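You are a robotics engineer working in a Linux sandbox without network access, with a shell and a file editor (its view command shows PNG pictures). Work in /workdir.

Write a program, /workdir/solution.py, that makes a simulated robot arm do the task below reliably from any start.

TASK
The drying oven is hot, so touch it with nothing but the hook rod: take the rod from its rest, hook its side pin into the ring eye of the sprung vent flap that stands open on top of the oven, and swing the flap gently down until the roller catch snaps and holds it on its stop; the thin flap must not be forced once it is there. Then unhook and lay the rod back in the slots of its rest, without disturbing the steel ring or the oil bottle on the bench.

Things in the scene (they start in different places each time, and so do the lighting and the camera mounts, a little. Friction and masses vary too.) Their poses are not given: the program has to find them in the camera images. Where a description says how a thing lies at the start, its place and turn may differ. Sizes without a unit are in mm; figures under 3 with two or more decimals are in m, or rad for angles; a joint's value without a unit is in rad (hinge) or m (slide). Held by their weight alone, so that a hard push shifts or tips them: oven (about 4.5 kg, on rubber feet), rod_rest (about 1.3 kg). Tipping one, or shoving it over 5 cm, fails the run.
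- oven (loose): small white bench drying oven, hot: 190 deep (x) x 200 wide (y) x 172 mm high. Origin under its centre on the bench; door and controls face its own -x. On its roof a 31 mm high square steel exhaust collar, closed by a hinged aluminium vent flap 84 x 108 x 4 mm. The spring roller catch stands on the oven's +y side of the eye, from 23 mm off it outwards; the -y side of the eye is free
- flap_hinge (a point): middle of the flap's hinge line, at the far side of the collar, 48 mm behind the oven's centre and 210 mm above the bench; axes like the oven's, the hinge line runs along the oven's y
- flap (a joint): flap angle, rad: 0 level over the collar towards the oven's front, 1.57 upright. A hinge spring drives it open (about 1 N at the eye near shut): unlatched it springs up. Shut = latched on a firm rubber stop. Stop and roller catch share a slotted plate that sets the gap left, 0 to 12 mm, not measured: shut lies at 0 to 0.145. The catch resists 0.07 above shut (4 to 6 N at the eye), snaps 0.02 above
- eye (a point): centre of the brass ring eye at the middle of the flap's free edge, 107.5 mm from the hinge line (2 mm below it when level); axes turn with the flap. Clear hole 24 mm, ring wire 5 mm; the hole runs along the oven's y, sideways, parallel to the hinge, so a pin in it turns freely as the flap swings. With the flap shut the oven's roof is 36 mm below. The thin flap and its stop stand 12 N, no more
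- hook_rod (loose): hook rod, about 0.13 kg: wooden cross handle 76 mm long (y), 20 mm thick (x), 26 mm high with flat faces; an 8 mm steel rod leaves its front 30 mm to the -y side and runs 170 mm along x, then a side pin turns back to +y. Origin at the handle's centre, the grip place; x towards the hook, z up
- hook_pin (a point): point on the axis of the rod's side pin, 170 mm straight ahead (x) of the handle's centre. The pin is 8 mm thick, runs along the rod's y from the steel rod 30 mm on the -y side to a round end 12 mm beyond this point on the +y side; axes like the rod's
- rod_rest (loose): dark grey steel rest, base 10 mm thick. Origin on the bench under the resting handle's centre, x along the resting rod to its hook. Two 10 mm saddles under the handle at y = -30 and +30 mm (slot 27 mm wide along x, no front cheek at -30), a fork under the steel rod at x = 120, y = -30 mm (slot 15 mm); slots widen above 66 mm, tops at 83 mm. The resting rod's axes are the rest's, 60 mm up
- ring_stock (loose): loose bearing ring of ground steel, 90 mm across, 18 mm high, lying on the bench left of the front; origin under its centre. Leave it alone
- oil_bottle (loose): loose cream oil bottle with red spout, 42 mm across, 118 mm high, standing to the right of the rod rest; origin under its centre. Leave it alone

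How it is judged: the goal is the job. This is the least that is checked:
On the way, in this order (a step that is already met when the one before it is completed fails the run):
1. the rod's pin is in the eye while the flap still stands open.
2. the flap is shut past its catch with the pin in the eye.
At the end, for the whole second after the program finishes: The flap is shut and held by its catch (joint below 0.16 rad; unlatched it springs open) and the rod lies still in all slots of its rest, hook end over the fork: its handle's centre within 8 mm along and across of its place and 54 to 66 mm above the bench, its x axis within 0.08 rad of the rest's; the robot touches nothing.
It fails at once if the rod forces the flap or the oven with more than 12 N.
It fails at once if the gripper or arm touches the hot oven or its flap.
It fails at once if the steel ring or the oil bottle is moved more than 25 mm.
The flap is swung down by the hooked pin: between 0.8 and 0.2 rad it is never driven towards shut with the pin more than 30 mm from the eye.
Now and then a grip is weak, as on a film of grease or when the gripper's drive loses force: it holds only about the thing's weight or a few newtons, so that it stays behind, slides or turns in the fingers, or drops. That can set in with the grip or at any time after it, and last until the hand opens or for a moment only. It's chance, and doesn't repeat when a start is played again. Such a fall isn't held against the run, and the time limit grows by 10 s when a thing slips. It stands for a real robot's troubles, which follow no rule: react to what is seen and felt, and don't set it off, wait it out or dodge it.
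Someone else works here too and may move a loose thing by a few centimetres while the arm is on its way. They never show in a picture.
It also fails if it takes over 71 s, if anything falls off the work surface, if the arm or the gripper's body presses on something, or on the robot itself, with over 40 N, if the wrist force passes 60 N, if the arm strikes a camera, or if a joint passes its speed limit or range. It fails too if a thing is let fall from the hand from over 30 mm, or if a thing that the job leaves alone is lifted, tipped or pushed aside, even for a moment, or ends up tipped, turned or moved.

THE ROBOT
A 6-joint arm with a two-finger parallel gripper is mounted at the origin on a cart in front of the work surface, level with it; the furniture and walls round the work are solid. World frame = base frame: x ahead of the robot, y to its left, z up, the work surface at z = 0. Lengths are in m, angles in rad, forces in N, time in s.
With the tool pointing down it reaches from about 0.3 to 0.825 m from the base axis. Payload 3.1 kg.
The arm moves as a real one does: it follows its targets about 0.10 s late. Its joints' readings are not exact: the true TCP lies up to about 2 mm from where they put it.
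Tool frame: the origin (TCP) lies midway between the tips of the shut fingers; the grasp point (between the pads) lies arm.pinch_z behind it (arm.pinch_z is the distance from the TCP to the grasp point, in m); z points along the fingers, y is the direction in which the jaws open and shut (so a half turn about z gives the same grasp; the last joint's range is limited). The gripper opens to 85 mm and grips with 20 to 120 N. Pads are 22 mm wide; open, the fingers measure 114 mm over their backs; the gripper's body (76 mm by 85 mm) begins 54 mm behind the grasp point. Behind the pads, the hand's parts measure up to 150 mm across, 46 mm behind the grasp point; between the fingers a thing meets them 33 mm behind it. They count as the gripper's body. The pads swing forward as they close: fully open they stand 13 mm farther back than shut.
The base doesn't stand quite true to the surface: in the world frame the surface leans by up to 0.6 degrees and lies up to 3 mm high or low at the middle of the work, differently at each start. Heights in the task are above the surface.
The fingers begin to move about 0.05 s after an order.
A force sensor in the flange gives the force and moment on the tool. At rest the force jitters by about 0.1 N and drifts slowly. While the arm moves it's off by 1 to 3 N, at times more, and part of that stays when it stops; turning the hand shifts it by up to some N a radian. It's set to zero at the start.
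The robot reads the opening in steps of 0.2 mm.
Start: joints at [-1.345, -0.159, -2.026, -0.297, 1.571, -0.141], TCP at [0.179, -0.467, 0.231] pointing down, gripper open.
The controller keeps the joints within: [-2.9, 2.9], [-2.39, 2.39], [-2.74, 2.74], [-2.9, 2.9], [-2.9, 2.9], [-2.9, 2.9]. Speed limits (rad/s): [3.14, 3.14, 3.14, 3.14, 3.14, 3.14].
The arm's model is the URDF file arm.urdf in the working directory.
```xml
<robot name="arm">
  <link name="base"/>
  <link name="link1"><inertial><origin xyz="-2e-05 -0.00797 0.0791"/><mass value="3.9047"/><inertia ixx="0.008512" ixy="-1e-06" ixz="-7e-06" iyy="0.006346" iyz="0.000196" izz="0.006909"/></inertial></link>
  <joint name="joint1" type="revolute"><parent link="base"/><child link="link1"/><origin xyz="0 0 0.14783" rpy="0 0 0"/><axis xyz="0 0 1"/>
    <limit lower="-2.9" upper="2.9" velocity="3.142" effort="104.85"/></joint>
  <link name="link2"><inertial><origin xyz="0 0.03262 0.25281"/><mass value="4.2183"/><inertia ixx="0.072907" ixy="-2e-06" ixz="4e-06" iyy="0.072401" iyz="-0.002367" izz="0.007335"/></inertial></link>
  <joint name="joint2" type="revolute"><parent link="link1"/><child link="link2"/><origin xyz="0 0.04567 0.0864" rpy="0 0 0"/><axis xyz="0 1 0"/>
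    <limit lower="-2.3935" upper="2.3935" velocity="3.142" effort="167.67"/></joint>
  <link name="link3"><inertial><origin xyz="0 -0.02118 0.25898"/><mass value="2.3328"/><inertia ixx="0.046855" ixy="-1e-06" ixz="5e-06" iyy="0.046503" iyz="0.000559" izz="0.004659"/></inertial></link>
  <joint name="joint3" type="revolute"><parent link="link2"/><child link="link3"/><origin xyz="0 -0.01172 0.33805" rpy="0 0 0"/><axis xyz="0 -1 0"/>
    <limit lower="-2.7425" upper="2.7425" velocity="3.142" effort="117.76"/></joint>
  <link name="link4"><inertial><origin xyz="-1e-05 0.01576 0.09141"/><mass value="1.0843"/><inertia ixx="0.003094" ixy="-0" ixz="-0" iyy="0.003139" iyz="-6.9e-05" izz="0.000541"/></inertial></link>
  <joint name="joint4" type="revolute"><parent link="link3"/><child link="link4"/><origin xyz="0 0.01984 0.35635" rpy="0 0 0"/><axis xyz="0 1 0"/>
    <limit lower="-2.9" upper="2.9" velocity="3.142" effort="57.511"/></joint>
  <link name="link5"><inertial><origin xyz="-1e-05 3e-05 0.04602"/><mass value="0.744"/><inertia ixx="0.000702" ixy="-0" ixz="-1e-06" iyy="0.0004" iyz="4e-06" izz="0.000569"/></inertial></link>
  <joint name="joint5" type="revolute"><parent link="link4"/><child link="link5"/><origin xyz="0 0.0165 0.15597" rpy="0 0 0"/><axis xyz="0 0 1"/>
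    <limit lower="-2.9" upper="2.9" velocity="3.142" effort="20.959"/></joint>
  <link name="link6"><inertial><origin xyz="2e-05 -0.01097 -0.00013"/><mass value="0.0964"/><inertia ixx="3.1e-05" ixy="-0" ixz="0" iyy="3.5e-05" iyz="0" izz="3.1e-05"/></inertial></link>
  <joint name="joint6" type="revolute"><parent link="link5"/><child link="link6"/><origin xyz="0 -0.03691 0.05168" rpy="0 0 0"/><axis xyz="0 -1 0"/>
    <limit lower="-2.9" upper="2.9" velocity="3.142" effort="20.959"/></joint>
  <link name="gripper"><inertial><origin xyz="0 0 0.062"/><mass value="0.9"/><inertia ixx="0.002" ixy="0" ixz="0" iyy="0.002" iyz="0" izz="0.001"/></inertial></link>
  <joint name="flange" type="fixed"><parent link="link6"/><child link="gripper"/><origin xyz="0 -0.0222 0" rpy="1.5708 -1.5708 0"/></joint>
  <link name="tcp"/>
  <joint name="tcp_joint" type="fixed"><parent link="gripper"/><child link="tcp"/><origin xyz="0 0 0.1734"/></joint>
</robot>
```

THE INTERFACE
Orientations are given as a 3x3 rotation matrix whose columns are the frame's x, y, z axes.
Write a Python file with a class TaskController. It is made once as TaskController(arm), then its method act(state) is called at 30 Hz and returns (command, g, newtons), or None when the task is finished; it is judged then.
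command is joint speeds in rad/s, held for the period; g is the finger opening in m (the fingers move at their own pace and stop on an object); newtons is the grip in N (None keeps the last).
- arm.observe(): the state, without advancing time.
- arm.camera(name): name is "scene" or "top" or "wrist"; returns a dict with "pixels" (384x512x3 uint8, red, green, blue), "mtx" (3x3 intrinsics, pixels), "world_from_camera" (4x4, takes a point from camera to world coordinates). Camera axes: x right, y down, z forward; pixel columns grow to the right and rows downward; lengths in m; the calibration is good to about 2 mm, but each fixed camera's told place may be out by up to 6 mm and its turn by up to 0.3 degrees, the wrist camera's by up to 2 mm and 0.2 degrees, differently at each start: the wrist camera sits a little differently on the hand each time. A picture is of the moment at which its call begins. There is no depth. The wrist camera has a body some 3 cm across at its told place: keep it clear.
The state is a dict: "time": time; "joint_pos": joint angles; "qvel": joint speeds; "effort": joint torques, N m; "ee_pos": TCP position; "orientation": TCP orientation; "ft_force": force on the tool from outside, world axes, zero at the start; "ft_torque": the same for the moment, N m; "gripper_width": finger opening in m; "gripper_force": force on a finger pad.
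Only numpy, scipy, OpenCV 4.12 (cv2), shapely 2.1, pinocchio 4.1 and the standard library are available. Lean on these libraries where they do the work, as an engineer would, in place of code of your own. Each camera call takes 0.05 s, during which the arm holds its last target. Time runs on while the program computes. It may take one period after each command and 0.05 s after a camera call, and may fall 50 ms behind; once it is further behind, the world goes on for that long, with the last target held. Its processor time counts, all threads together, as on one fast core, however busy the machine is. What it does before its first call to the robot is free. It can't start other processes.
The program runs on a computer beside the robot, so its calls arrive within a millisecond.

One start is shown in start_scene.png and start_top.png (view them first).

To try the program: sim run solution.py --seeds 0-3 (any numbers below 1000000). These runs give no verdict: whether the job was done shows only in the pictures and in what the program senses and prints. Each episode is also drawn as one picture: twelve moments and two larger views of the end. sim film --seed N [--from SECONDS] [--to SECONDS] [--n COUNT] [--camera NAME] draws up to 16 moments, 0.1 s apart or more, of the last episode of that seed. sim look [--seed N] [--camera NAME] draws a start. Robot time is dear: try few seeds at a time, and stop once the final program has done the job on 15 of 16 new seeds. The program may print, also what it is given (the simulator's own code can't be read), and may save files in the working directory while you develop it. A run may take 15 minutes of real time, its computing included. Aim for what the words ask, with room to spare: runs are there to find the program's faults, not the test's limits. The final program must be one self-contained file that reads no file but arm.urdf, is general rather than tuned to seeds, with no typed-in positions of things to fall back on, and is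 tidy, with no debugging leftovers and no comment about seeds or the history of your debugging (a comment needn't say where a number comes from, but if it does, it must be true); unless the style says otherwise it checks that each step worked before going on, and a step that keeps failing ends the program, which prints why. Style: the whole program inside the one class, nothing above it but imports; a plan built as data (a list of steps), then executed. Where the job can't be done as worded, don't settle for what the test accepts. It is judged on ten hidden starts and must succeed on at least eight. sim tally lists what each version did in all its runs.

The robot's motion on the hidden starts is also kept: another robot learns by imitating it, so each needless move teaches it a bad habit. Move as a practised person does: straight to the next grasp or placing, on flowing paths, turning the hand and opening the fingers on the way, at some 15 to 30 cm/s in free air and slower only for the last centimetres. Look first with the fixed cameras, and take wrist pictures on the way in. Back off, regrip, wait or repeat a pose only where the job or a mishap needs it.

View /workdir/start_scene.png

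View /workdir/start_top.png

```bash
cd /workdir; ls -la; sim --help; sim run --help; sim look --help; sim film --help; nproc; python3 -c "import matplotlib" ; python3 --version
```

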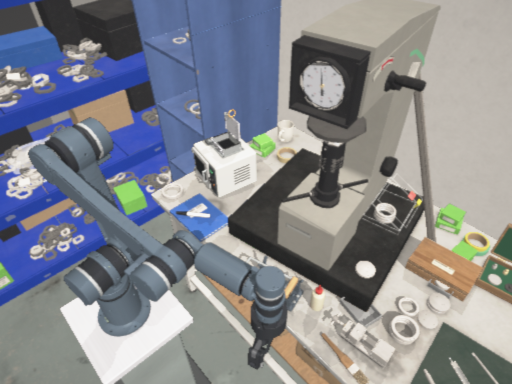

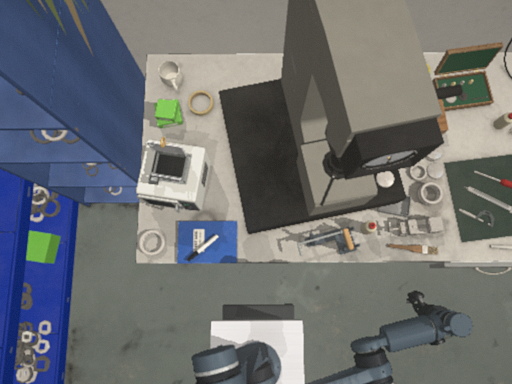

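```text
total 568
drwxr-xr-x  3 agent agent   4096 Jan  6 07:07 .
drwxr-xr-x 23 root  root    4096 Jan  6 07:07 ..
-rw-r--r--  1 agent agent   3044 Jan  1  1970 arm.urdf
drwxr-xr-x  2 agent agent   4096 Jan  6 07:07 pics
-rw-r--r--  1 agent agent 266611 Jan  1  1970 start_scene.png
-rw-r--r--  1 agent agent 293593 Jan  1  1970 start_top.png
usage: sim [-h] {run,look,film,tally} ...

positional arguments:
  {run,look,film,tally}

options:
  -h, --help            show this help message and exit
usage: sim run [-h] [--seeds SEEDS] [--film] program

positional arguments:
  program

options:
  -h, --help     show this help message and exit
  --seeds SEEDS
  --film
usage: sim look [-h] [--seed SEED] [--camera CAMERA]

options:
  -h, --help       show this help message and exit
  --seed SEED
  --camera CAMERA
usage: sim film [-h] [--seed SEED] [--from START] [--to STOP] [--n N]
                [--camera CAMERA]

options:
  -h, --help       show this help message and exit
  --seed SEED
  --from START
  --to STOP
  --n N
  --camera CAMERA
4
Python 3.13.15
Traceback (most recent call last):
  File "<string>", line 1, in <module>
    import matplotlib
ModuleNotFoundError: No module named 'matplotlib'
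```

```bash
cd /workdir; ls pics; for s in 0 1 2 3; do sim look --seed $s; done; sim look --seed 0 --camera wrist; sim look --seed 0 --camera top; ls pics; sim tally
```

```text
picture: /workdir/pics/look_1.png
picture: /workdir/pics/look_2.png
picture: /workdir/pics/look_3.png
picture: /workdir/pics/look_4.png
picture: /workdir/pics/look_5.png
picture: /workdir/pics/look_6.png
look_1.png
look_2.png
look_3.png
look_4.png
look_5.png
look_6.png
no runs yet
```

View /workdir/pics/look_1.png

View /workdir/pics/look_2.png

View /workdir/pics/look_5.png

View /workdir/pics/look_6.png

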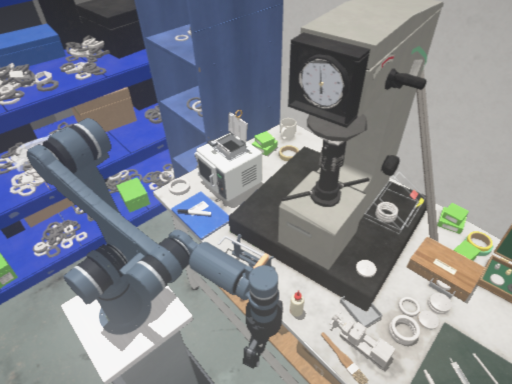

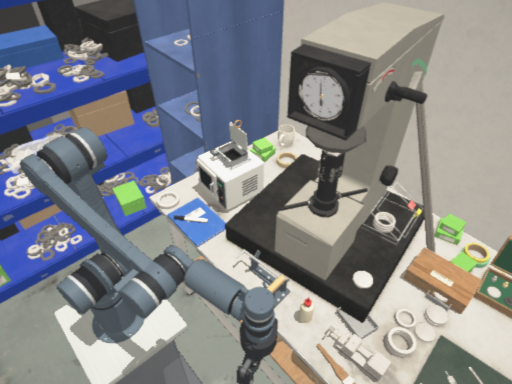

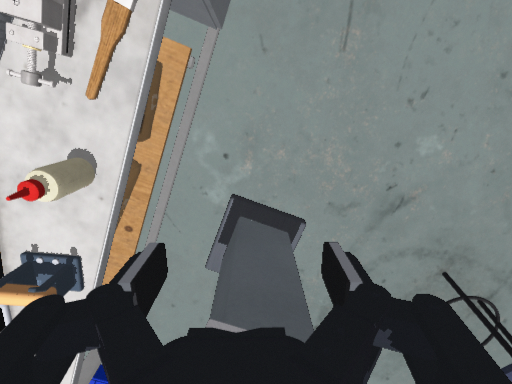

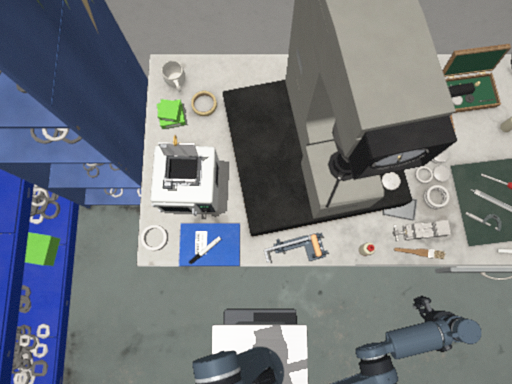

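```bash
cd /workdir; mkdir -p dev data; cat > dev/grab.py <<'E'
import numpy as np, pickle, os, time
class TaskController:
    def __init__(s, arm):
        s.arm=arm
    def act(s, st):
        d={n:s.arm.camera(n) for n in ('scene','top','wrist')}
        d['state']=st; d['pinch']=s.arm.pinch_z
        k=len([f for f in os.listdir('/workdir/data') if f.startswith('start')])
        pickle.dump(d,open(f'/workdir/data/start{k}.pkl','wb'))
        if k==0:
            np.set_printoptions(precision=4,suppress=True)
            print(st, s.arm.pinch_z, [a for a in dir(s.arm) if a[0]!='_'])
            for n in ('scene','top','wrist'): print(n,d[n]['mtx'],d[n]['world_from_camera'])
        return None
E
sim run dev/grab.py --seeds 0-0; ls data
```

```text
seed 0: ran (1.45 s)
  peaks (forces smoothed over 0.04 s; joint_speed as a share of its limit): {'wrist_N': 0.03, 'joint_speed': 0.0}
  printed:
    {'time': 0.0, 'joint_pos': array([-1.3441, -0.1585, -2.0264, -0.2891,  1.5739, -0.141 ]), 'qvel': array([-0.    , -0.0013, -0.001 , -0.0015, -0.0021, -0.0002]), 'effort': array([ -0.0254, -23.3616,  27.6451,  -4.6013,  -0.0051,   0.007 ]), 'ee_pos': array([ 0.18  , -0.4646,  0.2295]), 'orientation': array([[ 0.3595, -0.9332,  0.0013],
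           [-0.9331, -0.3594,  0.0085],
           [-0.0075, -0.0042, -1.    ]]), 'ft_force': array([0., 0., 0.]), 'ft_torque': array([-0.    , -0.0005,  0.0003]), 'gripper_force': 0.0, 'gripper_width': 0.08547} 0.0187 ['PlanningError', 'camera', 'observe', 'pinch_z']
    scene [[373.0803   0.     256.0642]
     [  0.     373.0803 194.6481]
     [  0.       0.       1.    ]] [[ 0.7461 -0.4759  0.4657 -0.0705]
     [-0.6652 -0.5025  0.5522 -0.7519]
     [-0.0288 -0.7218 -0.6915  1.0896]
     [ 0.      0.      0.      1.    ]]
    top [[418.7881   0.     261.9219]
     [  0.     418.7881 195.9386]
     [  0.       0.       1.    ]] [[-0.0043 -0.9776  0.2102  0.2817]
     [-1.      0.0052  0.0035 -0.015 ]
     [-0.0045 -0.2102 -0.9777  1.4834]
     [ 0.      0.      0.      1.    ]]
    wrist [[266.7174   0.     255.6335]
     [  0.     266.7174 191.2944]
     [  0.       0.       1.    ]] [[-0.9332 -0.3424 -0.1087  0.2012]
     [-0.3593  0.887   0.2901 -0.541 ]
     [-0.003   0.3098 -0.9508  0.3718]
     [ 0.      0.      0.      1.    ]]
1 run
start0.pkl
```

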